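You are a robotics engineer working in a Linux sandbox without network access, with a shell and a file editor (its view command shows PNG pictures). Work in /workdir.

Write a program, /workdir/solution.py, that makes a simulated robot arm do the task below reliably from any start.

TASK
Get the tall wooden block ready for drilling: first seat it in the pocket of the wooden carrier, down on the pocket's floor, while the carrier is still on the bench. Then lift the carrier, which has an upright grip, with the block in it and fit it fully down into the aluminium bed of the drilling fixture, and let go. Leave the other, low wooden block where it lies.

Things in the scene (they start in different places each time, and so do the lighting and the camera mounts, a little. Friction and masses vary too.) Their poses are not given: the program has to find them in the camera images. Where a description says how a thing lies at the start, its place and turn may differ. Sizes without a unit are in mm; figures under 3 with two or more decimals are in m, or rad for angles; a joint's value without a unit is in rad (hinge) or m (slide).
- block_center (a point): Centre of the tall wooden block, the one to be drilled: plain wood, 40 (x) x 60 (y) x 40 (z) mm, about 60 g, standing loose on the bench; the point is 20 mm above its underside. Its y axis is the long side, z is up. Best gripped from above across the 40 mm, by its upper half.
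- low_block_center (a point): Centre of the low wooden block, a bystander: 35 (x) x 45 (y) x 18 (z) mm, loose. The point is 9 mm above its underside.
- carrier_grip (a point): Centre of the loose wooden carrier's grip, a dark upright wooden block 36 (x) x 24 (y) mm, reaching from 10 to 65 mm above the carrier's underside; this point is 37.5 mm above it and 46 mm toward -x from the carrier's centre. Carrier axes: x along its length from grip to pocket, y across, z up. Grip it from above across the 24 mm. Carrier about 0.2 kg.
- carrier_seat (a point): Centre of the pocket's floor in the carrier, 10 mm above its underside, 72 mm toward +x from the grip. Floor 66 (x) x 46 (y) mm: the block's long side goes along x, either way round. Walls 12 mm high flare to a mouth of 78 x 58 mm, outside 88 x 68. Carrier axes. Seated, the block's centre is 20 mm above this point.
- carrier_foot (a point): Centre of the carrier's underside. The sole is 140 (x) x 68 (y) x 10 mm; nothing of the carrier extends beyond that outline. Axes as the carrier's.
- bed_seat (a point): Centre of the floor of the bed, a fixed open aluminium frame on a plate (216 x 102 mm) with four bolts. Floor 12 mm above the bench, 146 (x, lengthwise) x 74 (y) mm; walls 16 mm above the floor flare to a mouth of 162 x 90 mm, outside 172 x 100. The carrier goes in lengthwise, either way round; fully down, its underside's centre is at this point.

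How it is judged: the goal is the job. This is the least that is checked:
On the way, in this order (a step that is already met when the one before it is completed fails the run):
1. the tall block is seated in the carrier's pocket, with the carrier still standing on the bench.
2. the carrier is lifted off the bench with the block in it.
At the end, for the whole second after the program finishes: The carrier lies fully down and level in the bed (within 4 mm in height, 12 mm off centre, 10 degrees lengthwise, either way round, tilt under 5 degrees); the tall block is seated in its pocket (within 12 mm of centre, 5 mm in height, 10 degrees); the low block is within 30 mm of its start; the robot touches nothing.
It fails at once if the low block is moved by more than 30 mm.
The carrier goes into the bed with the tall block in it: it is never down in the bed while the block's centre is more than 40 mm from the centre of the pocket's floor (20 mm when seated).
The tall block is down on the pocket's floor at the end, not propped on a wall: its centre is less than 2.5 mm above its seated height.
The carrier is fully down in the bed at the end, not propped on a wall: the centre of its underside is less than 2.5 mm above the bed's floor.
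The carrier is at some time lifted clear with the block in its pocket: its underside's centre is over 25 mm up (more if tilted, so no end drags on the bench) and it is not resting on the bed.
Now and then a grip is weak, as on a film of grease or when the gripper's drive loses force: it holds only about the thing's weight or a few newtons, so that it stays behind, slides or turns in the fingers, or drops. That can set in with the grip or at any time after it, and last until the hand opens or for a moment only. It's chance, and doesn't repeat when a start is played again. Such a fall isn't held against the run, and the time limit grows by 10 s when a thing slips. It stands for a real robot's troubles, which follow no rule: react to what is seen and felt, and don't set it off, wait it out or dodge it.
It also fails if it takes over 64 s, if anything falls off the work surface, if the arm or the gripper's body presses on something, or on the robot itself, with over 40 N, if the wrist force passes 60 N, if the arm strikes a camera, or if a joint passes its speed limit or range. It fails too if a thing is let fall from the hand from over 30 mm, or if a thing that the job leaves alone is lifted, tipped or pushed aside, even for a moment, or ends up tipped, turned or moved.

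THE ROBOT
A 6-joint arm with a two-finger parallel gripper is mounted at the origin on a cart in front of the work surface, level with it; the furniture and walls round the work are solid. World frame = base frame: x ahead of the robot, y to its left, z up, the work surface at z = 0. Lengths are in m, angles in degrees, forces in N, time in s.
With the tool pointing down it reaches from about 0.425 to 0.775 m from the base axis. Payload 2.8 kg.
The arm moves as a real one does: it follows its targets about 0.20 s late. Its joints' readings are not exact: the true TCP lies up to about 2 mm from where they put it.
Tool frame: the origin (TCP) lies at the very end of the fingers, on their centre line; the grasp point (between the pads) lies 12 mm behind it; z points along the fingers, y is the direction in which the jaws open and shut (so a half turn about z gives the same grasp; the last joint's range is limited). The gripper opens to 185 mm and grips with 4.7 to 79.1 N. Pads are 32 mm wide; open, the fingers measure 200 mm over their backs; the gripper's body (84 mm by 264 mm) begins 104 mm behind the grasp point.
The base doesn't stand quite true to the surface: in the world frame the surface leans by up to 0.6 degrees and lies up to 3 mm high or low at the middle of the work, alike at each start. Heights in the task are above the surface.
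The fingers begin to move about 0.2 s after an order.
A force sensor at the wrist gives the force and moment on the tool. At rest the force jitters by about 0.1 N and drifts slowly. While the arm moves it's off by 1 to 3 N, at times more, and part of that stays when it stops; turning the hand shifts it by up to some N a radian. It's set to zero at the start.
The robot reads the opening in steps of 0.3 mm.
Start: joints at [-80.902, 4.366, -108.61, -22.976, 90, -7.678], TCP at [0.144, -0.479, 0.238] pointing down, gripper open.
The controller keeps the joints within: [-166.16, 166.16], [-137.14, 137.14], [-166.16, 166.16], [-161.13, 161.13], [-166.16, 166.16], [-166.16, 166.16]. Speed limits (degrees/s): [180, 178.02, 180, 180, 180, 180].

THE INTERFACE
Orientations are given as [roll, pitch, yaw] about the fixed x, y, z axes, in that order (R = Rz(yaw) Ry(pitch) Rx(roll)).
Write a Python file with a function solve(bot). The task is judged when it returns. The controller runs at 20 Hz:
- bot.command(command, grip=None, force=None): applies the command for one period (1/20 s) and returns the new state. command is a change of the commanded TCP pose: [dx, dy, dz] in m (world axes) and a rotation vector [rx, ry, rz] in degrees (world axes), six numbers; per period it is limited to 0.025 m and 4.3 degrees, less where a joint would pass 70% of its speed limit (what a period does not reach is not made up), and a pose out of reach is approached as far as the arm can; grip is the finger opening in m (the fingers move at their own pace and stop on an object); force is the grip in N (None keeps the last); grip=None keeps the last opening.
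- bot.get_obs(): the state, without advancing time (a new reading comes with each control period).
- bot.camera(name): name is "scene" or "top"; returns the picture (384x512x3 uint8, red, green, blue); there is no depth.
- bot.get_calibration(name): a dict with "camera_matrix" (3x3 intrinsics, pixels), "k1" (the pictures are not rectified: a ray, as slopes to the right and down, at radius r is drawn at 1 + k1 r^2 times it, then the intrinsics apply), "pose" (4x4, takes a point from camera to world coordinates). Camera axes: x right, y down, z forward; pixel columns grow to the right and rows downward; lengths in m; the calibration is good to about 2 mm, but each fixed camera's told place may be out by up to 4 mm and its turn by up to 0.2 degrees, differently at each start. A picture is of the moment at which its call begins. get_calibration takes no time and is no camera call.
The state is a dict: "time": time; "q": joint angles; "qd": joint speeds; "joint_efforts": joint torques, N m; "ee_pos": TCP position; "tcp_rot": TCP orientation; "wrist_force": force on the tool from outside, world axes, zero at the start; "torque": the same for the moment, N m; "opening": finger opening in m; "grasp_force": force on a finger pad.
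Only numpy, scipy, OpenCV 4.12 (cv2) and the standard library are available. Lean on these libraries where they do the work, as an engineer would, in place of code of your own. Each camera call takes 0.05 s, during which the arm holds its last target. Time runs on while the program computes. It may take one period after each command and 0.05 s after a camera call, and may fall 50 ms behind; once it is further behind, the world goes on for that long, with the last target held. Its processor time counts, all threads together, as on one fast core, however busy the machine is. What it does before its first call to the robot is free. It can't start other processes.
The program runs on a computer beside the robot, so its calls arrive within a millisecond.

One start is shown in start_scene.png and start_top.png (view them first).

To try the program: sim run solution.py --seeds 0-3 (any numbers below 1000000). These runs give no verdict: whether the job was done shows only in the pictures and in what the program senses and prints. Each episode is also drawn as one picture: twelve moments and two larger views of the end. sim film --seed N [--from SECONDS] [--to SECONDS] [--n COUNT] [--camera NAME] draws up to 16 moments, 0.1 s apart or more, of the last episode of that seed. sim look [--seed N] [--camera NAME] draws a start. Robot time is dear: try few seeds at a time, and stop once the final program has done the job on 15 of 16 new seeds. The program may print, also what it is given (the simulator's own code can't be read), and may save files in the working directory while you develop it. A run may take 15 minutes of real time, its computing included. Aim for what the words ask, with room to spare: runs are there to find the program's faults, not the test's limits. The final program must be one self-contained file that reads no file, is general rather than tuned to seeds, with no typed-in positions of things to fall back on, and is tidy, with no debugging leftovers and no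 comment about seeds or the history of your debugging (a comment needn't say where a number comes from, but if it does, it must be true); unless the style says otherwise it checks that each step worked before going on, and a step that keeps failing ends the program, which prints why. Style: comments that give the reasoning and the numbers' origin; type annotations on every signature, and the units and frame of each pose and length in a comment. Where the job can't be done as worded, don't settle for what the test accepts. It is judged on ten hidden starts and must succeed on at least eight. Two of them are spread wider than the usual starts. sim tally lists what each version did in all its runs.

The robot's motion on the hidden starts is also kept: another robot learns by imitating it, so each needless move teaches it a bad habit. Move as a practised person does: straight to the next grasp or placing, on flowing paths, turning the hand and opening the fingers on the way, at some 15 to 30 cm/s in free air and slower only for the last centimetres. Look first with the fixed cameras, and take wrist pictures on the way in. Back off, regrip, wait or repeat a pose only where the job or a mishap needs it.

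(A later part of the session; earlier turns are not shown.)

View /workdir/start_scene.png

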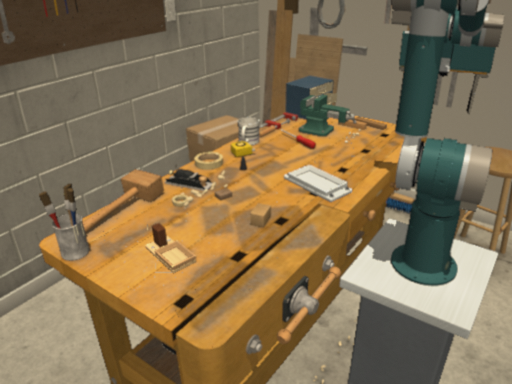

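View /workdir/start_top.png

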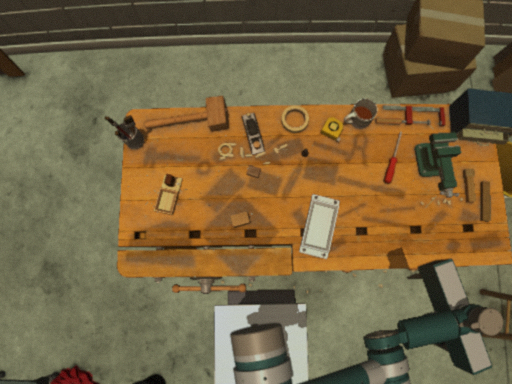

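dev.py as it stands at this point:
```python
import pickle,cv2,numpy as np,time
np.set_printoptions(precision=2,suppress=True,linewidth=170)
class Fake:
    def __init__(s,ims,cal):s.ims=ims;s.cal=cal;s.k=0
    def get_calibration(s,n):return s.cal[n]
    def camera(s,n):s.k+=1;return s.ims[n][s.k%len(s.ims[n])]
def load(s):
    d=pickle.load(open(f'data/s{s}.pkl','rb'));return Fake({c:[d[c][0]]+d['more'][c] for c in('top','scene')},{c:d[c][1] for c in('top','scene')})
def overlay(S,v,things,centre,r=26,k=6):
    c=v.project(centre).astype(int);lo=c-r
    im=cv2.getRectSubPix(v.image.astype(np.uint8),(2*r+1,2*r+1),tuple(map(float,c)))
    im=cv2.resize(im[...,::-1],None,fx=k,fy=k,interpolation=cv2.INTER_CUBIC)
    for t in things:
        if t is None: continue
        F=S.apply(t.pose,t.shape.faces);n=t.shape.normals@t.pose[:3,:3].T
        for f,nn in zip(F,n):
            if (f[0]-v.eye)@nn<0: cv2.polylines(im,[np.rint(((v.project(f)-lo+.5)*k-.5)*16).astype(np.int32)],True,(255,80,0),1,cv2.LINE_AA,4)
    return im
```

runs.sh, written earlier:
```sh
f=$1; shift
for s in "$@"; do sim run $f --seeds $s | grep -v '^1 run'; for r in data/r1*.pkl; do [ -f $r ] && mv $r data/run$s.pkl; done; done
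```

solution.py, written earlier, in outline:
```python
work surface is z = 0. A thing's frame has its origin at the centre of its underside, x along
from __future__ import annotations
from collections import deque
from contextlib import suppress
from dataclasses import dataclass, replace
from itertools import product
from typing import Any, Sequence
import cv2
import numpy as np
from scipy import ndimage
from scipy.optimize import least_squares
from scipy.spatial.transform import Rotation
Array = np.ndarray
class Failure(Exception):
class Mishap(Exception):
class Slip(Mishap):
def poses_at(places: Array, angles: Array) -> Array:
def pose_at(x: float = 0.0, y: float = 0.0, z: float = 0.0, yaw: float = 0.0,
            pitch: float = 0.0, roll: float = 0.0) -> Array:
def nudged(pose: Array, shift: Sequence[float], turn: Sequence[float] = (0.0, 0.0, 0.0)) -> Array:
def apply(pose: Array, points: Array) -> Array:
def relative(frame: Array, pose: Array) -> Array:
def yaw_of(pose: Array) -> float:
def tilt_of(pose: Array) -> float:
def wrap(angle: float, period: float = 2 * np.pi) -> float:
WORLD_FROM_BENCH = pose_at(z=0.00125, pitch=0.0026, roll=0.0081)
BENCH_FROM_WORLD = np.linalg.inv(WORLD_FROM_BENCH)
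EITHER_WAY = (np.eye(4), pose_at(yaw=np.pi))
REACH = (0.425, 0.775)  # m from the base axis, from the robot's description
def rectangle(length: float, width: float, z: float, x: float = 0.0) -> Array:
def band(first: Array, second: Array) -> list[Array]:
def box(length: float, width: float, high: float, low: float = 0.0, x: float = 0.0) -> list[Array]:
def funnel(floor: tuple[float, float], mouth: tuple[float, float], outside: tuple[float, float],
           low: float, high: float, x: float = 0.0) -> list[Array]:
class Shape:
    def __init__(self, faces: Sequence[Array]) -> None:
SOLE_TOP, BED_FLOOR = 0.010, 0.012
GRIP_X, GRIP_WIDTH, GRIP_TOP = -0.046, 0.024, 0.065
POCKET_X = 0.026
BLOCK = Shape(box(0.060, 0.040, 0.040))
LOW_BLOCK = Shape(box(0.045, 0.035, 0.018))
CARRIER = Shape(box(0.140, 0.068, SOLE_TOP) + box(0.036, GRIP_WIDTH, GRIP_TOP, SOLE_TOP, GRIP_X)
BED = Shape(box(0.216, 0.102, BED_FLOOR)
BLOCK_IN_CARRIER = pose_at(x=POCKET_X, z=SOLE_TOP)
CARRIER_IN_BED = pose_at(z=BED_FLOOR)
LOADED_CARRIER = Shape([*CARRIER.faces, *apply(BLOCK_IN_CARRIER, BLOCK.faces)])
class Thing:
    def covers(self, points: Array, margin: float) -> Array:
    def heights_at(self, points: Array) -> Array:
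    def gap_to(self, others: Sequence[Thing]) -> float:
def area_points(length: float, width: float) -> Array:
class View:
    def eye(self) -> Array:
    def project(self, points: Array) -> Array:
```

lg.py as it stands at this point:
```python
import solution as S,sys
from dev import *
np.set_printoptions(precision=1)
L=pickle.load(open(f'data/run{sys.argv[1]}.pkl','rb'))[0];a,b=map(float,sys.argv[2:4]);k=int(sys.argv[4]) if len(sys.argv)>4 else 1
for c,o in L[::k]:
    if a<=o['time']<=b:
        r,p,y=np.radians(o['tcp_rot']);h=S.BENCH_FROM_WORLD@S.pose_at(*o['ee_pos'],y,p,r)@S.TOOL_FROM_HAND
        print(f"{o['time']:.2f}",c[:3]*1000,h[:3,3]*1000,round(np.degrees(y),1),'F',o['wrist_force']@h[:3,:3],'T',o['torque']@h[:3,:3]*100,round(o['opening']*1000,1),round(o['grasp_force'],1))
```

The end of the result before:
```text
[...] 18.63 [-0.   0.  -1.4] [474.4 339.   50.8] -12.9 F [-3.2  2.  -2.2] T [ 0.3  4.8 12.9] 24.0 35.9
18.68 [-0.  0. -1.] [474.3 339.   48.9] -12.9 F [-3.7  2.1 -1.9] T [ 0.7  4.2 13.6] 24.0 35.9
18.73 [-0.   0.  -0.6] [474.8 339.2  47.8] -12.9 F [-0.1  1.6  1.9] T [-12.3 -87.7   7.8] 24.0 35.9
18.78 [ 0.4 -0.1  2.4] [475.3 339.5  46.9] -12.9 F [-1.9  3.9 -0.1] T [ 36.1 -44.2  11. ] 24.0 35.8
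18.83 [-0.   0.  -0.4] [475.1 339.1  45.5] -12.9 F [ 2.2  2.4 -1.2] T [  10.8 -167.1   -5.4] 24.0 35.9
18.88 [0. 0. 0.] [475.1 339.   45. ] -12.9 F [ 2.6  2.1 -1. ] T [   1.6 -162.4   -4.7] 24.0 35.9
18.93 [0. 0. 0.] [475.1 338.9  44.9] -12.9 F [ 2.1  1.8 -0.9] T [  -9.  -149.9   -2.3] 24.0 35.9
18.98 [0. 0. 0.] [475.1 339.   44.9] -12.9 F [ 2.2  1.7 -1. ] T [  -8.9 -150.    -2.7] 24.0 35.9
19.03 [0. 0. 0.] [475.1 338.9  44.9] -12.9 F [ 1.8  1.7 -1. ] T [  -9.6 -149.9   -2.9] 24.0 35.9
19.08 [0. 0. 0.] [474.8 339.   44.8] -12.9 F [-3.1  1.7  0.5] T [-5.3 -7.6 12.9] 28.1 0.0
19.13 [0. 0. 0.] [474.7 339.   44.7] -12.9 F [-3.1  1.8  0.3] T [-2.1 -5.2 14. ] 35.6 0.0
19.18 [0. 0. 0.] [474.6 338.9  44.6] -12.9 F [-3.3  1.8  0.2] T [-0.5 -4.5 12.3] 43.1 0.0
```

```bash
cd /workdir; python3 lg.py 17 13.3 14.15; echo; python3 lg.py 21 26.4 27.3; cat > t13.py <<'E'
import solution as S,sys
from dev import *
np.set_printoptions(precision=1)
def patched(sh,floor,z,x,ws):
    F=list(sh.faces);r=[S.rectangle(floor[0]-2*w,floor[1]-2*w,z+1e-4,x) for w in ws]
    for a,b in zip(r,r[1:]):F+=S.band(a,b)
    return S.Shape(F)
B2=patched(S.BED,(.146,.074),.012,0,(0,.005,.011));C2=patched(S.CARRIER,(.066,.046),.01,.026,(0,.005,.011))
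R=[]
for s in range(48):
    C=S.Cameras(load(s));L=S.Look(C.top,C.side);sc=S.first_survey(L);row=[]
    for t,sh2 in((sc.bed,B2),(sc.carrier,C2)):
        for sh in(t.shape,sh2):
            a=[S.fit(v,S.Thing(sh,t.pose),[sc.block])[0].pose for v in([C.top],[C.side],L.views)]
            row+=[*(a[0]-a[1])[:2,3]*1000,*(a[2]-t.pose)[:2,3]*1000]
    R.append(row)
    if s in(9,11,12,20,23,45,2):print(s,np.array(row).reshape(4,4).tolist().__repr__()[:0],np.array(row))
R=np.array(R);print(R.mean(0),R.std(0),np.abs(R).max(0),sep='\n')
E
OMP_NUM_THREADS=1 python3 t13.py
```

```text
13.34 [0. 0. 0.] [ 523.1 -370.7   32.4] 34.0 F [-2.1 -1.5  0.1] T [  4.  -10.1  -6.8] 48.0 0.0
13.44 [0. 0. 0.] [ 522.9 -370.2   31.6] 34.0 F [-2.3 -1.1  0.2] T [  5.4 -10.1  -6.8] 36.5 0.0
13.49 [0. 0. 0.] [ 522.7 -370.    31.2] 34.0 F [-2.3 -1.2  0.4] T [  5.5 -11.3  -7.4] 27.8 0.0
13.54 [0. 0. 0.] [ 522.7 -369.9   31.1] 34.0 F [-3.3  0.2  3.4] T [37.5  9.1 -7.8] 24.0 36.0
13.59 [ 0.  -0.   0.3] [ 522.7 -369.9   31.1] 34.0 F [-3.2 -0.   3.5] T [31.  11.6 -5.4] 24.0 36.0
13.64 [ 0.  -0.   1.4] [ 522.7 -369.9   31.1] 34.0 F [-2.9 -0.9  3.3] T [15.6  6.7 -5.8] 24.0 36.0
13.69 [ 0.  -0.   3.3] [ 522.7 -369.9   31.1] 34.0 F [-2.9 -1.1  3.4] T [11.2  5.5 -6.8] 24.0 36.0
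13.74 [ 0.  -0.   5.4] [ 522.6 -369.9   31.1] 34.0 F [-2.3 -0.6  3.1] T [ 18.1 -11.9  -3.6] 24.0 36.0
13.79 [ 0.  -0.1  7.3] [ 522.4 -369.7   31.1] 34.0 F [-2.2 -2.7  0.3] T [-42.7 -20.7 -10.9] 24.0 36.0
13.84 [ 0.  -0.1  8.4] [ 521.  -368.5   31.5] 34.0 F [-2.5 -1.3 -4.2] T [-4.6 -6.  -8.1] 24.0 36.0
13.89 [0.  0.  8.7] [ 519.6 -367.1   33.8] 34.0 F [-2.2 -1.1 -4.6] T [ 0.3 -8.6 -6.4] 24.0 36.0
13.94 [-0.1  0.3  8.7] [ 518.5 -366.2   38.5] 34.0 F [-2.2 -0.7 -4.7] T [11.  -6.  -6.2] 24.0 36.0
13.99 [-0.2  0.9  8.7] [ 518.4 -366.    45.4] 34.0 F [-1.1 -0.4 -4.4] T [ 12.8 -13.1  -7.1] 24.0 36.0
14.04 [-0.4  1.9  8.4] [ 518.9 -366.2   53.4] 34.0 F [-2.7 -1.3 -3.2] T [ 2.  -3.2 -7.8] 24.0 36.0
14.09 [-0.7  3.2  7.3] [ 519.2 -366.1   62. ] 34.0 F [-2.1 -1.9 -3.2] T [-2.8  0.8 -7.8] 24.0 36.0
14.14 [-1.1  4.9  5.5] [ 519.3 -365.6   70.5] 34.1 F [-2.1 -2.1 -3.2] T [-3.4  1.  -7.6] 24.0 36.0

26.43 [0. 0. 0.] [548.9 182.3  31. ] -18.0 F [-0.6 -0.1  0.1] T [-0.4 -2.9  2.3] 48.0 0.0
26.52 [0. 0. 0.] [549.  182.6  30.7] -18.0 F [-0.9  0.1  0. ] T [ 2.6 -3.   2.5] 36.5 0.0
26.57 [0. 0. 0.] [548.9 182.7  30.5] -18.0 F [-1.   0.   0.1] T [ 1.  -2.7  2.1] 27.8 0.0
26.62 [0. 0. 0.] [549.  182.8  30.4] -18.0 F [-1.6 -1.1  2.1] T [-24.9  15.    2.1] 24.0 35.6
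26.68 [ 0.  -0.   0.3] [549.  182.8  30.5] -18.0 F [-3.  -1.2  4.4] T [-30.   49.4   3.3] 24.0 35.6
26.73 [ 0.  -0.   1.4] [549.  182.8  30.4] -18.0 F [-2.9 -1.2  4.4] T [-31.   42.4   3.8] 24.0 35.6
26.77 [ 0.  -0.   3.2] [549.  182.8  30.4] -18.0 F [-2.7 -1.3  4.4] T [-31.3  43.8   3.5] 24.0 35.6
26.82 [ 0.  -0.   5.4] [548.9 182.9  30.4] -18.0 F [-1.4  0.   0.1] T [7.3 7.  0.1] 24.0 36.0
26.88 [ 0.  -0.1  7.3] [548.4 182.8  30.4] -18.0 F [ 0.3  1.2 -0.7] T [ 27.9 -34.   -3.3] 24.0 36.0
26.93 [ 0.  -0.1  8.3] [546.6 182.4  31. ] -18.0 F [-1.4  0.1 -3.4] T [ 3.8 -9.6  1.5] 24.0 36.0
26.98 [-0.   0.   8.7] [544.7 182.   33.7] -18.0 F [-2.1 -0.2 -3.4] T [ 3.6 -4.3  0.8] 24.0 36.0
27.02 [-0.1  0.4  8.7] [543.7 181.9  38.7] -18.0 F [-2.  -0.5 -3.8] T [-4.8 -0.   2.9] 24.0 36.0
27.07 [-0.3  1.1  8.7] [543.8 181.9  45.6] -18.0 F [-1.6 -0.7 -3.1] T [  0.3 -12.5   2.3] 24.0 36.0
27.12 [-0.6  2.3  8.4] [544.2 182.2  53.5] -18.0 F [-0.9 -0.2 -2.5] T [ -0.3 -15.6   2.6] 24.0 36.0
27.18 [-1.   3.9  7.3] [544.6 182.9  61.9] -17.9 F [-0.7  0.2 -2.4] T [ -2.4 -17.9   1.3] 24.0 36.0
27.23 [-1.4  5.8  5.5] [544.7 184.1  70.3] -17.8 F [-0.3 -0.3 -2.5] T [ -3.9 -17.7   2.2] 24.0 36.0
27.27 [-1.9  7.7  3.3] [544.6 186.3  78.4] -17.8 F [-0.8 -0.3 -2.3] T [ -7.7 -17.7   3.2] 24.0 36.0
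2  [-0.   0.1 -0.  -0.  -0.1 -0.   0.  -0.  -1.5  0.4  0.1 -0.1 -1.2 -1.7  0.5 -1.3]
9  [ 0.8 -1.5  0.  -0.   0.6 -1.   0.  -0.   1.4  0.2 -0.1 -0.   1.2  0.2 -0.1 -0. ]
11  [ 1.9  1.5 -0.1 -0.1  1.4  1.  -0.   0.  -0.4  0.2  0.1 -0.1  0.2 -0.2  0.2 -0.1]
12  [-0.1 -1.   0.  -0.  -0.4 -1.  -0.  -0.   0.3  0.  -0.   0.   0.1 -0.1 -0.  -0. ]
20  [-0.2 -0.5  0.  -0.1 -0.1 -0.1 -0.  -0.2 -3.   2.6  0.2  0.2 -2.6  2.2  0.6 -0.2]
23  [ 0.   0.1 -0.  -0.1 -0.1  0.4 -0.  -0.   0.6  0.6  0.  -0.1  1.1  0.9  0.1  0. ]
45  [-0.1  1.5  0.1  0.   0.2  0.7  0.1  0.  -1.5  1.1  0.  -0.9 -1.2  1.   0.2 -0.3]
[-0.2 -0.8 -0.  -0.  -0.3 -0.4 -0.  -0.   0.  -0.6  0.  -0.  -0.1 -0.4  0.  -0. ]
[0.5 1.  0.  0.  0.6 1.  0.  0.1 0.9 1.1 0.  0.1 0.8 1.1 0.2 0.2]
[1.9 2.7 0.1 0.1 1.9 4.3 0.1 0.2 3.  3.4 0.2 0.9 2.6 3.3 0.6 1.3]
```

```bash
cd /workdir; sed -i "s/round(np.degrees(y),1),'F'/round(np.degrees(y),1),'tilt',np.degrees(h[2,:2]).round(1),'F'/" lg.py; python3 lg.py 21 26.3 29.1 2; echo;  python3 lg.py 21 7.9 8.9 2; echo;python3 lg.py 17 23.3 24.4 2
```

```text
26.38 [0. 0. 0.] [548.9 182.2  31.5] -18.0 tilt [ 0.1 -0.1] F [-1.   0.1  0. ] T [ 1.2 -1.9  2.3] 48.0 0.0
26.52 [0. 0. 0.] [549.  182.6  30.7] -18.0 tilt [ 0.1 -0. ] F [-0.9  0.1  0. ] T [ 2.6 -3.   2.5] 36.5 0.0
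26.62 [0. 0. 0.] [549.  182.8  30.4] -18.0 tilt [0.1 0. ] F [-1.6 -1.1  2.1] T [-24.9  15.    2.1] 24.0 35.6
26.73 [ 0.  -0.   1.4] [549.  182.8  30.4] -18.0 tilt [0.1 0. ] F [-2.9 -1.2  4.4] T [-31.   42.4   3.8] 24.0 35.6
26.82 [ 0.  -0.   5.4] [548.9 182.9  30.4] -18.0 tilt [0.1 0. ] F [-1.4  0.   0.1] T [7.3 7.  0.1] 24.0 36.0
26.93 [ 0.  -0.1  8.3] [546.6 182.4  31. ] -18.0 tilt [-0.2 -0.2] F [-1.4  0.1 -3.4] T [ 3.8 -9.6  1.5] 24.0 36.0
27.02 [-0.1  0.4  8.7] [543.7 181.9  38.7] -18.0 tilt [-0.6 -0.4] F [-2.  -0.5 -3.8] T [-4.8 -0.   2.9] 24.0 36.0
27.12 [-0.6  2.3  8.4] [544.2 182.2  53.5] -18.0 tilt [-0.5 -0.3] F [-0.9 -0.2 -2.5] T [ -0.3 -15.6   2.6] 24.0 36.0
27.23 [-1.4  5.8  5.5] [544.7 184.1  70.3] -17.8 tilt [-0.4 -0.3] F [-0.3 -0.3 -2.5] T [ -3.9 -17.7   2.2] 24.0 36.0
27.32 [-2.4  9.6  1.5] [544.2 189.6  85.8] -17.9 tilt [-0.3 -0.2] F [-0.3 -1.  -1.9] T [ -9.2 -18.7   2. ] 24.0 36.0
27.43 [-3.1 12.3  0.1] [542.1 200.9  96.9] -17.9 tilt [-0.1 -0.1] F [-0.3 -1.4 -1.5] T [-10.5 -20.4   2.3] 24.0 36.0
27.52 [-3.4 13.4  0.1] [538.  218.7 102.1] -17.9 tilt [-0.1 -0.1] F [-0.6 -0.9 -1.7] T [ -7.2 -18.4   3.4] 24.0 36.0
27.62 [-3.4 13.5  0.1] [532.5 241.3 105.4] -17.8 tilt [-0.  -0.1] F [-1.1 -0.4 -2.4] T [ -2.9 -14.1   2.2] 24.0 36.0
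27.73 [-3.4 13.4  0.1] [526.6 266.7 107.4] -17.7 tilt [ 0.1 -0. ] F [-0.   0.  -2.6] T [ -0.6 -14.2   1.9] 24.0 36.0
27.82 [-3.1 12.3  0.1] [519.9 293.1 107.6] -17.7 tilt [ 0. -0.] F [-1.1  0.2 -2.1] T [  1.  -11.7   1.3] 24.0 36.0
27.93 [-2.4  9.6 -1.2] [513.3 319.1 107.5] -17.6 tilt [ 0. -0.] F [-2.1  0.2 -2.7] T [ 5.8 -9.5  1.5] 24.0 36.0
28.02 [-1.5  5.8 -4.7] [507.5 343.  107.1] -17.5 tilt [0. 0.] F [-2.1  0.7 -2.4] T [ 9.  -5.6  2. ] 24.0 36.0
28.12 [-0.6  2.5 -7.4] [502.7 362.1 103.8] -17.4 tilt [0.1 0. ] F [-1.5  1.6 -1.5] T [17.5 -6.3  0.9] 24.0 36.0
28.23 [-0.1  0.5 -6.7] [499.  374.4  94.2] -17.5 tilt [-0.1 -0.1] F [-0.9  1.5 -1.9] T [13.7 -3.8  1.4] 24.0 36.0
28.32 [-0.   0.  -3.9] [498.2 381.2  81.7] -17.5 tilt [-0.1 -0.1] F [-1.3  0.9 -2.9] T [ 6.4 -6.9  1.4] 24.0 36.0
28.43 [-0.   0.  -1.9] [499.2 384.8  71.4] -17.6 tilt [0.1 0. ] F [-1.   0.7 -2.8] T [  9.7 -14.1   2. ] 24.0 36.0
28.52 [-0.   0.  -1.7] [498.8 385.4  62.9] -17.6 tilt [0. 0.] F [-1.2  0.2 -3.4] T [  3.  -11.3   3.1] 24.0 36.0
28.62 [-0.   0.  -1.7] [498.4 385.5  57.5] -17.6 tilt [ 0. -0.] F [-1.2  0.2 -3.1] T [  1.4 -11.    1.3] 24.0 36.0
28.73 [-0.   0.  -1.7] [498.4 385.8  53.8] -17.7 tilt [0.1 0. ] F [-0.9 -0.1 -2.5] T [  0.8 -13.2   2.2] 24.0 36.0
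28.82 [-0.   0.  -1.4] [498.3 385.9  50.3] -17.7 tilt [0.1 0.1] F [-1.   0.4 -2.7] T [  1.1 -11.7   1.4] 24.0 36.0
28.93 [ 0.4 -0.2  4.2] [499.1 386.3  48. ] -17.6 tilt [0.2 0.2] F [ 1.2 -1.3  5.6] T [-35.   19.1  16.1] 24.0 36.0
29.02 [ 0.4 -0.1 -0. ] [499.1 386.3  46.8] -17.7 tilt [0.2 0.2] F [ 1.3 -0.   5.3] T [ 3.6 22.1 -0.4] 24.0 36.0

7.92 [0. 0. 0.] [ 617.9 -307.8   28.4] -17.4 tilt [-0.  0.] F [-0.6  0.4  0.1] T [-1.  -6.6  2.4] 64.0 0.0
8.07 [0. 0. 0.] [ 620.7 -307.1   29.6] -17.3 tilt [ 0. -0.] F [-0.9 -0.  -0.2] T [ 0.6 -4.5  1.7] 43.7 0.0
8.18 [0. 0. 0.] [ 621.6 -306.7   30. ] -17.2 tilt [ 0. -0.] F [-0.8  0.4  0.2] T [-1.2 -4.1  2. ] 25.3 0.0
8.28 [ 0.  -0.   0.3] [ 621.8 -306.5   30. ] -17.2 tilt [ 0. -0.] F [-2.  -0.7  0.4] T [-14.9  16.9   4.8] 24.0 35.9
8.38 [ 0.  -0.   3.2] [ 622.  -306.4   30. ] -17.2 tilt [ 0. -0.] F [-0.7 -0.4 -0.9] T [-12.4 -13.7   3.1] 24.0 35.9
8.47 [ 0.  -0.1  7.3] [ 621.5 -305.9   29.9] -17.1 tilt [-0.2  0. ] F [ 0.  -0.5 -1.1] T [ -9.3 -25.9   2. ] 24.0 14.7
8.57 [0.  0.  8.7] [ 620.1 -304.9   34.1] -17.1 tilt [-0.5  0.1] F [-0.8 -0.1 -3. ] T [-15.1  -1.3   4.1] 24.0 14.4
8.68 [-0.2  0.9  8.7] [ 620.9 -305.3   48.1] -17.1 tilt [-0.4  0.1] F [-0.6  0.7 -2.5] T [ 8.9 -4.4 -1.9] 24.0 14.4
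8.78 [-0.6  3.3  7.3] [ 621.9 -305.3   65.4] -17.1 tilt [-0.1  0. ] F [-1.1  0.1 -1.2] T [-2.8 -4.6  2.5] 20.0 0.0
8.88 [ 0.2 -0.9 -3. ] [ 622.9 -304.    81.9] -17.1 tilt [ 0.2 -0.1] F [-1.8  0.3  1.9] T [4.8 0.3 1.9] 2.5 0.0

23.35 [-3.1 13.4  0.1] [ 496.6 -265.7  105.9] 29.5 tilt [-0.1  0.3] F [-2.4 -0.8 -3. ] T [ 1.6 -0.1 -6.7] 24.0 35.9
23.45 [-3.1 13.4  0.1] [ 490.7 -239.3  106.1] 28.3 tilt [-0.1  0.3] F [-2.  -1.3 -2.8] T [ 1.8  2.  -5.8] 24.0 35.9
23.55 [-3.1 13.4  0.1] [ 484.7 -212.7  106.2] 27.1 tilt [-0.1  0.3] F [-3.8 -1.1 -3.7] T [ 3.   0.8 -4.9] 24.0 35.9
23.65 [-3.1 13.4  0.1] [ 478.5 -186.   106.2] 25.9 tilt [-0.2  0.3] F [-2.2 -0.9 -4. ] T [ 3.7 -0.  -6. ] 24.0 35.9
23.75 [-3.1 13.4  0.1] [ 472.4 -159.3  106.3] 24.7 tilt [-0.2  0.3] F [-1.6 -1.4 -3.5] T [ 4.7 -0.3 -5.2] 24.0 35.9
23.85 [-3.1 13.4  0.1] [ 466.3 -132.5  106.3] 23.5 tilt [-0.2  0.2] F [-2.  -2.  -2.8] T [ 3.4 -0.2 -5.9] 24.0 35.9
23.95 [-3.1 13.4  0.1] [ 460.1 -105.8  106.4] 22.3 tilt [-0.2  0.2] F [-2.5 -1.5 -3.4] T [ 2.9 -0.2 -5.7] 24.0 35.9
24.05 [-3.1 13.4  0.1] [454.  -79.1 106.4] 21.1 tilt [-0.2  0.2] F [-1.3 -2.  -2.7] T [ 4.9  0.4 -5.7] 24.0 35.9
24.15 [-3.1 13.4  0.1] [447.8 -52.4 106.4] 19.9 tilt [-0.2  0.2] F [-1.2 -1.8 -3.4] T [ 3.9  0.9 -5.5] 24.0 35.9
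24.25 [-3.1 13.4  0.1] [441.7 -25.8 106.4] 18.7 tilt [-0.2  0.2] F [-1.9 -3.3 -3.7] T [ 3.9  1.6 -4.8] 24.0 35.9
24.35 [-3.1 13.4  0.1] [435.6   0.9 106.4] 17.5 tilt [-0.3  0.1] F [-1.3 -1.7 -3.8] T [ 4.6  2.3 -5.6] 24.0 35.9
```

```bash
cd /workdir && wc -l solution.py && sed -n 1,420p solution.py
```

```bash
cd /workdir && sed -n 420,800p solution.py
```

```bash
cd /workdir && sed -n 800,1300p solution.py; cat wrap.py runs.sh ed.py
```

```text
1413 solution.py
"""Seat the tall block in the carrier, then fit the loaded carrier into the drilling fixture's bed.

Things are found by fitting their known shapes to the two fixed cameras' pictures, and the
cameras are tied to the robot by sighting the gripper while it closes. Both placings end on a
felt touch at the expected height. After anything unexpected the arm sets down what it holds,
clears the view, looks again and goes on from what it sees.

Units are m, rad, N and s unless a comment says otherwise. A pose is a 4x4 matrix that takes
points from a thing's own frame to the bench frame, which is the world frame tipped so that the
work surface is z = 0. A thing's frame has its origin at the centre of its underside, x along
its long side and z up. The hand's frame has its origin at the fingertips (the TCP), y along the
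jaws' travel and z up the fingers, so an upright hand has the same axes as the thing it grips.
"""
from __future__ import annotations

from collections import deque
from contextlib import suppress
from dataclasses import dataclass, replace
from itertools import product
from typing import Any, Sequence

import cv2
import numpy as np
from scipy import ndimage
from scipy.optimize import least_squares
from scipy.spatial.transform import Rotation

Array = np.ndarray

# The processor time of all threads counts against the clock, so more threads only add overhead.
cv2.setNumThreads(1)


class Failure(Exception):
    """The job cannot go on; the message says why."""


class Mishap(Exception):
    """A step went wrong in a way that another look and another try may mend."""


class Slip(Mishap):
    """The thing is still between the fingers, but is no longer held firmly."""


# ---------------------------------------------------------------------------------------------
# Poses and shapes
# ---------------------------------------------------------------------------------------------

def poses_at(places: Array, angles: Array) -> Array:
    """Poses (n, 4, 4) from positions (n, 3; m) and roll, pitch, yaw (n, 3; rad)."""
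    poses = np.tile(np.eye(4), (len(angles), 1, 1))
    poses[:, :3, :3] = Rotation.from_euler("xyz", angles).as_matrix()
    poses[:, :3, 3] = places
    return poses


def pose_at(x: float = 0.0, y: float = 0.0, z: float = 0.0, yaw: float = 0.0,
            pitch: float = 0.0, roll: float = 0.0) -> Array:
    """Pose from a position (m) and angles (rad), with R = Rz(yaw) Ry(pitch) Rx(roll)."""
    return poses_at(np.array([x, y, z]), np.array([[roll, pitch, yaw]]))[0]


def nudged(pose: Array, shift: Sequence[float], turn: Sequence[float] = (0.0, 0.0, 0.0)) -> Array:
    """The pose shifted (m) and turned about its origin (rotation vector, rad), in bench axes."""
    out = pose.copy()
    out[:3, :3] = cv2.Rodrigues(np.array(turn, float))[0] @ pose[:3, :3]
    out[:3, 3] += shift
    return out


def apply(pose: Array, points: Array) -> Array:
    """Points (..., 3; m) taken from the pose's own frame to its parent frame."""
    return np.asarray(points) @ pose[:3, :3].T + pose[:3, 3]


def relative(frame: Array, pose: Array) -> Array:
    """The pose as seen from the other frame."""
    return np.linalg.inv(frame) @ pose


def yaw_of(pose: Array) -> float:
    """Heading of the pose's x axis (rad)."""
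    return float(np.arctan2(pose[1, 0], pose[0, 0]))


def tilt_of(pose: Array) -> float:
    """Angle between the pose's z axis and its parent's (rad)."""
    return float(np.arccos(np.clip(pose[2, 2], -1.0, 1.0)))


def wrap(angle: float, period: float = 2 * np.pi) -> float:
    """The angle (rad) brought within half a period of zero."""
    return (angle + period / 2) % period - period / 2


# The surface in the robot's world frame, from touching it with the fingertips at eight spots:
# z = 1.25 mm - 0.0026 x + 0.0081 y. The task says that it is alike at each start.
WORLD_FROM_BENCH = pose_at(z=0.00125, pitch=0.0026, roll=0.0081)
BENCH_FROM_WORLD = np.linalg.inv(WORLD_FROM_BENCH)
EITHER_WAY = (np.eye(4), pose_at(yaw=np.pi))
REACH = (0.425, 0.775)  # m from the base axis, from the robot's description


def rectangle(length: float, width: float, z: float, x: float = 0.0) -> Array:
    """Corners (4, 3; m) of a level rectangle centred on (x, 0), anticlockwise from above."""
    signs = np.array([[1, 1], [-1, 1], [-1, -1], [1, -1]])
    return np.c_[signs * [length / 2, width / 2] + [x, 0.0], np.full(4, z)]


def band(first: Array, second: Array) -> list[Array]:
    """The four faces between two rectangles; they face outward if the second is the higher."""
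    return [np.array([first[i - 1], first[i], second[i], second[i - 1]]) for i in range(4)]


def box(length: float, width: float, high: float, low: float = 0.0, x: float = 0.0) -> list[Array]:
    """The top and sides of a box that reaches from z = low to z = high (m)."""
    top = rectangle(length, width, high, x)
    return [top, *band(rectangle(length, width, low, x), top)]


def funnel(floor: tuple[float, float], mouth: tuple[float, float], outside: tuple[float, float],
           low: float, high: float, x: float = 0.0) -> list[Array]:
    """The outer, rim and flared inner faces of four walls from z = low to z = high (m)."""
    rim, lip = rectangle(*outside, high, x), rectangle(*mouth, high, x)
    return [*band(rectangle(*outside, low, x), rim), *band(rim, lip),
            *band(lip, rectangle(*floor, low, x))]


class Shape:
    """A solid made of four-cornered faces (m, own frame), anticlockwise as seen from outside."""

    def __init__(self, faces: Sequence[Array]) -> None:
        self.faces = np.array(faces)
        self.extent = self.faces.max(axis=(0, 1))  # half length, half width, height
        sides = np.roll(self.faces, -1, axis=1) - self.faces
        normals = np.cross(sides[:, 0], sides[:, 1])
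        self.normals = normals / np.linalg.norm(normals, axis=1, keepdims=True)

        # Points about 12 mm apart on the edges, each with its edge's direction and faces.
        starts, sides = self.faces.reshape(-1, 3), sides.reshape(-1, 3)
        _, first, edge_of_side = np.unique(np.rint((2 * starts + sides) * 1e5).astype(int), axis=0,
                                           return_index=True, return_inverse=True)
        borders = np.zeros((len(self.faces), len(first)))
        borders[np.arange(len(starts)) // 4, edge_of_side.ravel()] = 1
        lengths = np.linalg.norm(sides[first], axis=1)
        counts = np.rint(lengths / 0.012).astype(int)
        edge = np.repeat(np.arange(len(first)), counts)
        along = np.concatenate([(np.arange(count) + 0.5) / count for count in counts])
        self.edge_points = starts[first][edge] + along[:, None] * sides[first][edge]
        self.edge_runs = (sides[first] / lengths[:, None])[edge]
        self.edge_faces = borders[:, edge]


# Sizes (m, each in the thing's own frame) from the task's description.
SOLE_TOP, BED_FLOOR = 0.010, 0.012
GRIP_X, GRIP_WIDTH, GRIP_TOP = -0.046, 0.024, 0.065
POCKET_X = 0.026
BLOCK = Shape(box(0.060, 0.040, 0.040))
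LOW_BLOCK = Shape(box(0.045, 0.035, 0.018))
CARRIER = Shape(box(0.140, 0.068, SOLE_TOP) + box(0.036, GRIP_WIDTH, GRIP_TOP, SOLE_TOP, GRIP_X)
                + funnel((0.066, 0.046), (0.078, 0.058), (0.088, 0.068), SOLE_TOP, 0.022, POCKET_X))
BED = Shape(box(0.216, 0.102, BED_FLOOR)
            + funnel((0.146, 0.074), (0.162, 0.090), (0.172, 0.100), BED_FLOOR, 0.028))
BLOCK_IN_CARRIER = pose_at(x=POCKET_X, z=SOLE_TOP)
CARRIER_IN_BED = pose_at(z=BED_FLOOR)
LOADED_CARRIER = Shape([*CARRIER.faces, *apply(BLOCK_IN_CARRIER, BLOCK.faces)])


@dataclass(frozen=True)
class Thing:
    """A shape (own frame) at a pose (bench frame)."""
    shape: Shape
    pose: Array

    def covers(self, points: Array, margin: float) -> Array:
        """Whether bench-frame points (..., 3; m) lie within margin (m) of the thing's outline."""
        local = apply(np.linalg.inv(self.pose), points)
        return (np.abs(local[..., :2]) < self.shape.extent[:2] + margin).all(axis=-1)

    def heights_at(self, points: Array) -> Array:
        """The height (m) of the thing's upper surface over each of the points (n, 3; m), or 0."""
        normals = self.shape.normals @ self.pose[:3, :3].T
        upward = normals[:, 2] > 0.3
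        faces, normals = apply(self.pose, self.shape.faces[upward]), normals[upward]
        sides = np.roll(faces, -1, axis=1) - faces
        offsets = points[:, None, None] - faces
        inside = (sides[..., 0] * offsets[..., 1] >= sides[..., 1] * offsets[..., 0]).all(axis=2)
        heights = points[:, 2:] - (offsets[:, :, 0] * normals).sum(axis=2) / normals[:, 2]
        return (heights * inside).max(axis=1, initial=0.0)

    def gap_to(self, others: Sequence[Thing]) -> float:
        """The least height (m) of the underside over the bench and the others; negative if sunk in.

        Its outer 4 mm are left out, where a small error of place would meet a steep wall.
        """
        points = apply(self.pose, area_points(*2 * (self.shape.extent[:2] - 0.004)))
        below = np.max([np.zeros(len(points))] + [other.heights_at(points) for other in others], axis=0)
        return float((points[:, 2] - below).min())


def area_points(length: float, width: float) -> Array:
    """Points (n, 3; m) at most 4 mm apart that fill a rectangle centred on the origin."""
    xs, ys = (np.linspace(-size / 2, size / 2, int(size / 0.004) + 2) for size in (length, width))
    return np.array(list(product(xs, ys, [0.0])))


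# ---------------------------------------------------------------------------------------------
# Cameras
# ---------------------------------------------------------------------------------------------

@dataclass(frozen=True)
class View:
    """A picture (float RGB) and the camera that took it; pose is camera to bench frame."""
    image: Array
    focal: float   # pixels
    centre: Array  # pixels
    k1: float
    pose: Array

    @property
    def eye(self) -> Array:
        """The camera's position (m, bench frame)."""
        return self.pose[:3, 3]

    def project(self, points: Array) -> Array:
        """Pixels (..., 2) at which bench-frame points (..., 3; m) are drawn."""
        local = (points - self.eye) @ self.pose[:3, :3]
        slope = local[..., :2] / local[..., 2:]
        bend = 1 + self.k1 * (slope[..., :1] ** 2 + slope[..., 1:] ** 2)
        return slope * (bend * self.focal) + self.centre

    def rays(self, pixels: Array) -> Array:
        """Bench-frame directions (..., 3) of pixels, scaled to unit depth."""
        drawn = slope = (pixels - self.centre) / self.focal
        for _ in range(4):  # the distortion is a few per cent, so this settles fast
            slope = drawn / (1 + self.k1 * (slope[..., :1] ** 2 + slope[..., 1:] ** 2))
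        return slope @ self.pose[:3, :2].T + self.pose[:3, 2]

    def locate(self, pixels: Array, z: float = 0.0) -> Array:
        """Bench-frame points (m) seen at the pixels, given that they are z (m) above the bench."""
        rays = self.rays(pixels)
        return self.eye + rays * ((z - self.eye[2]) / rays[..., 2:])

    def sample(self, points: Array) -> Array:
        """Colours (rows, columns, 3) seen at a 2-D array of bench-frame points (m)."""
        return cv2.remap(self.image, self.project(points).astype(np.float32), None,
                         cv2.INTER_LINEAR, borderMode=cv2.BORDER_REPLICATE)


def level_grid(xs: Array, ys: Array, z: float = 0.0) -> Array:
    """Points (len(xs), len(ys), 3; m) on a level plane."""
    return np.stack(np.meshgrid(xs, ys, [z], indexing="ij"), axis=-1)[:, :, 0]


# The part of the bench that is searched (m, bench frame): from its front edge to beyond the
# arm's reach, on a grid a little finer than the top camera's 3.6 mm pixels.
CELL = 0.003
GRID = level_grid(np.arange(0.31, 0.82, CELL), np.arange(-0.56, 0.56, CELL))
# Standard deviations of a told camera pose (m, rad): the task's limits of 4 mm and 0.2 degrees,
# taken as even spreads.
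CAMERA_SPREAD = np.array([0.004] * 3 + [np.radians(0.2)] * 3) / np.sqrt(3)
# The pale plate on top of the gripper's body (m, hand frame), measured with the two cameras:
# half its size in x and y, and its height above the fingertips.
MARK_HALF_SIZE, MARK_HEIGHT = (0.0243, 0.127), 0.229


def match_bench(top: View, side: View) -> tuple[Array, Array, Array]:
    """Pair up stains, seams and dog holes between the two pictures, each laid flat on the bench.

    Returns their pixels in each picture (n, 2) and weights (n, 2, 2; 1/m along bench x, y).
    """
    def texture(view: View) -> Array:
        grey = np.log(view.sample(GRID)[..., :2].sum(axis=-1) + 40)
        return cv2.GaussianBlur(grey, None, 1.0) - cv2.GaussianBlur(grey, None, 5.0)

    from_top, from_side = texture(top), texture(side)
    half, reach = 12, 8  # cells: 75 mm patches; 24 mm covers both cameras' errors, seen aslant
    edge = half + reach
    points, shifts, weights = [], [], []
    for i, j in product(range(edge, GRID.shape[0] - edge, half),
                        range(edge, GRID.shape[1] - edge, half)):
        score = cv2.matchTemplate(from_side[i - edge:i + edge + 1, j - edge:j + edge + 1],
                                  from_top[i - half:i + half + 1, j - half:j + half + 1],
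                                  cv2.TM_CCOEFF_NORMED)
        _, best, _, (b, a) = cv2.minMaxLoc(score)
        if best < 0.8 or not (0 < a < 2 * reach and 0 < b < 2 * reach):
            continue
        s = score[a - 1:a + 2, b - 1:b + 2].astype(float)
        cross = (s[0, 2] + s[2, 0] - s[0, 0] - s[2, 2]) / 4
        sharpness = np.array([[2 * best - s[0, 1] - s[2, 1], cross],
                              [cross, 2 * best - s[1, 0] - s[1, 2]]])
        values, axes = np.linalg.eigh(sharpness)
        if values[0] <= 0:
            continue
        peak = np.linalg.solve(sharpness, [(s[2, 1] - s[0, 1]) / 2, (s[1, 2] - s[1, 0]) / 2])
        points.append(GRID[i, j])
        shifts.append([*(np.array([a, b]) - reach + peak.clip(-1, 1)) * CELL, 0.0])
        # A seam fixes only the direction across it: weigh by the peak's sharpness, such that
        # a crisp mark counts as good to about 1.5 mm.
        weights.append(np.sqrt(values / 0.1)[:, None] * axes.T / 0.0015)
    if len(points) < 8:
        raise Failure("the two cameras' pictures of the bench do not match")
    return top.project(np.array(points)), side.project(np.add(points, shifts)), np.array(weights)


def mark_offset(top: View, hand: Array) -> Array | None:
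    """How far (x, y; m, hand frame) the gripper's plate seems to lie from where the robot has it.

    None if the arm or its shadow hides too much of the plate's edges.
    """
    steps = np.arange(-145, 146) * 0.001  # a 1 mm grid, so indices below are mm from the centre
    blue = top.sample(apply(hand, level_grid(steps[100:-100], steps, MARK_HEIGHT)))[..., 2]
    blue = cv2.GaussianBlur(blue, None, 1.0)  # the plate is pale; bench and arm have little blue
    # Profiles across the plate near each end, clear of the wrist, and along each half of it.
    strips = ([blue[:, 25:55].mean(axis=1), blue[:, -55:-25].mean(axis=1)],
              [blue[28:45].mean(axis=0), blue[46:63].mean(axis=0)])
    offset = []
    for profiles, half_size in zip(strips, MARK_HALF_SIZE):
        found = []
        for profile, sign in product(profiles, (1, -1)):
            fall = -np.gradient(profile[len(profile) // 2::sign])
            first = round(half_size * 1000) - 11  # no camera error exceeds 11 mm
            at = first + int(fall[first:first + 23].argmax())
            if fall[at] > 5 and profile[len(profile) // 2 + sign * (at - 6)] > 100:  # grey levels
                weights = (fall[at - 3:at + 4] - fall[at] / 2).clip(0)
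                found.append(sign * (np.average(np.arange(at - 3, at + 4), weights=weights) / 1000
                                     - half_size))
        agreeing = [value for value in found if abs(value - np.median(found)) < 0.0025]
        if len(agreeing) < 2:
            return None
        offset.append(np.mean(agreeing))
    return np.array(offset)


class Cameras:
    """The two fixed cameras, with their told poses corrected by what they see."""

    NAMES = ("top", "scene")

    def __init__(self, bot: Any) -> None:
        self.bot = bot
        self.told = []
        for name in self.NAMES:
            calibration = bot.get_calibration(name)
            matrix = np.array(calibration["camera_matrix"])
            self.told.append(View(self.picture(name, 2), matrix[0, 0], matrix[:2, 2],
                                  calibration["k1"], BENCH_FROM_WORLD @ calibration["pose"]))
        self.matches = match_bench(*self.told)
        self.sightings: list[tuple[Array, Array]] = []  # (m, bench frame; pixel in the top view)
        self.errors = np.zeros(12)  # of both told poses, in standard deviations
        self.top, self.side = self.register((3.0, 1.5, 1.0, 1.0))

    def picture(self, name: str, count: int) -> Array:
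        """The mean of some pictures from one camera, which lessens their noise."""
        return np.mean([self.bot.camera(name) for _ in range(count)], axis=0, dtype=np.float32)

    def fresh_views(self) -> list[View]:
        """New pictures from the top and the side."""
        return [replace(view, image=self.picture(name, 2))
                for name, view in zip(self.NAMES, (self.top, self.side))]

    def register(self, tolerances: Sequence[float]) -> list[View]:
        """Correct the poses as little as makes them agree with each other and with the robot.

        There is one round for each tolerance (standard deviations). Marks that disagree by more,
        as those on raised things do, count less in it.
        """
        def corrected(errors: Array) -> list[View]:
            return [replace(view, pose=nudged(view.pose, *np.split(error * CAMERA_SPREAD, 2)))
                    for view, error in zip(self.told, np.split(errors, 2))]

        def gaps(top: View, side: View) -> Array:
            in_top, in_side, weights = self.matches
            apart = top.locate(in_top) - side.locate(in_side)
            return np.einsum("nij,nj->ni", weights, apart[:, :2])

        def residuals(errors: Array, trust: Array) -> Array:
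            top, side = corrected(errors)
            # A sighting is taken as good to 0.15 pixels, which is about 0.5 mm.
            return np.concatenate([errors, (gaps(top, side) * trust).ravel()]
                                  + [(top.project(point) - pixel) / 0.15
                                     for point, pixel in self.sightings])

        for tolerance in tolerances:
            apart = np.linalg.norm(gaps(*corrected(self.errors)), axis=1, keepdims=True)
            trust = 1 / (1 + (apart / tolerance) ** 2)
            self.errors = least_squares(residuals, self.errors, args=(trust,), max_nfev=4).x
        return corrected(self.errors)

    def sight(self, hand: Array) -> None:
        """Tie the cameras to the robot by a picture of the hand, which is at this pose."""
        offset = mark_offset(replace(self.top, image=self.picture("top", 1)), hand)
        if offset is not None:
            self.sightings.append((apply(hand, [0.0, 0.0, MARK_HEIGHT]),
                                   self.top.project(apply(hand, [*offset, MARK_HEIGHT]))))
            self.top, self.side = self.register((1.0,))


# ---------------------------------------------------------------------------------------------
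# Fitting a shape to the pictures
# ---------------------------------------------------------------------------------------------

FINE = 4    # drawn points per pixel, each way
BLUR = 0.8  # pixels: about the softness of edges in the pictures
ON_LEVEL = (0, 1, 5)  # a thing that stands level can only shift in x and y, and turn about z
ANY_WAY = (0, 1, 2, 3, 4, 5)


class Window:
    """The part of one picture round a thing, where drawings of the thing are compared with it."""

    def __init__(self, view: View, thing: Thing, others: Sequence[Thing]) -> None:
        corners = view.project(apply(thing.pose, thing.shape.faces)).reshape(-1, 2)
        limit = np.array(view.image.shape[1::-1])
        self.low = np.clip(corners.min(axis=0).astype(int) - 7, 0, limit - 8)
        high = np.clip(corners.max(axis=0).astype(int) + 9, self.low + 8, limit)
        self.view = view
        self.image = view.image[self.low[1]:high[1], self.low[0]:high[0]]
        columns, rows = np.meshgrid(*map(np.arange, self.low, high))
```

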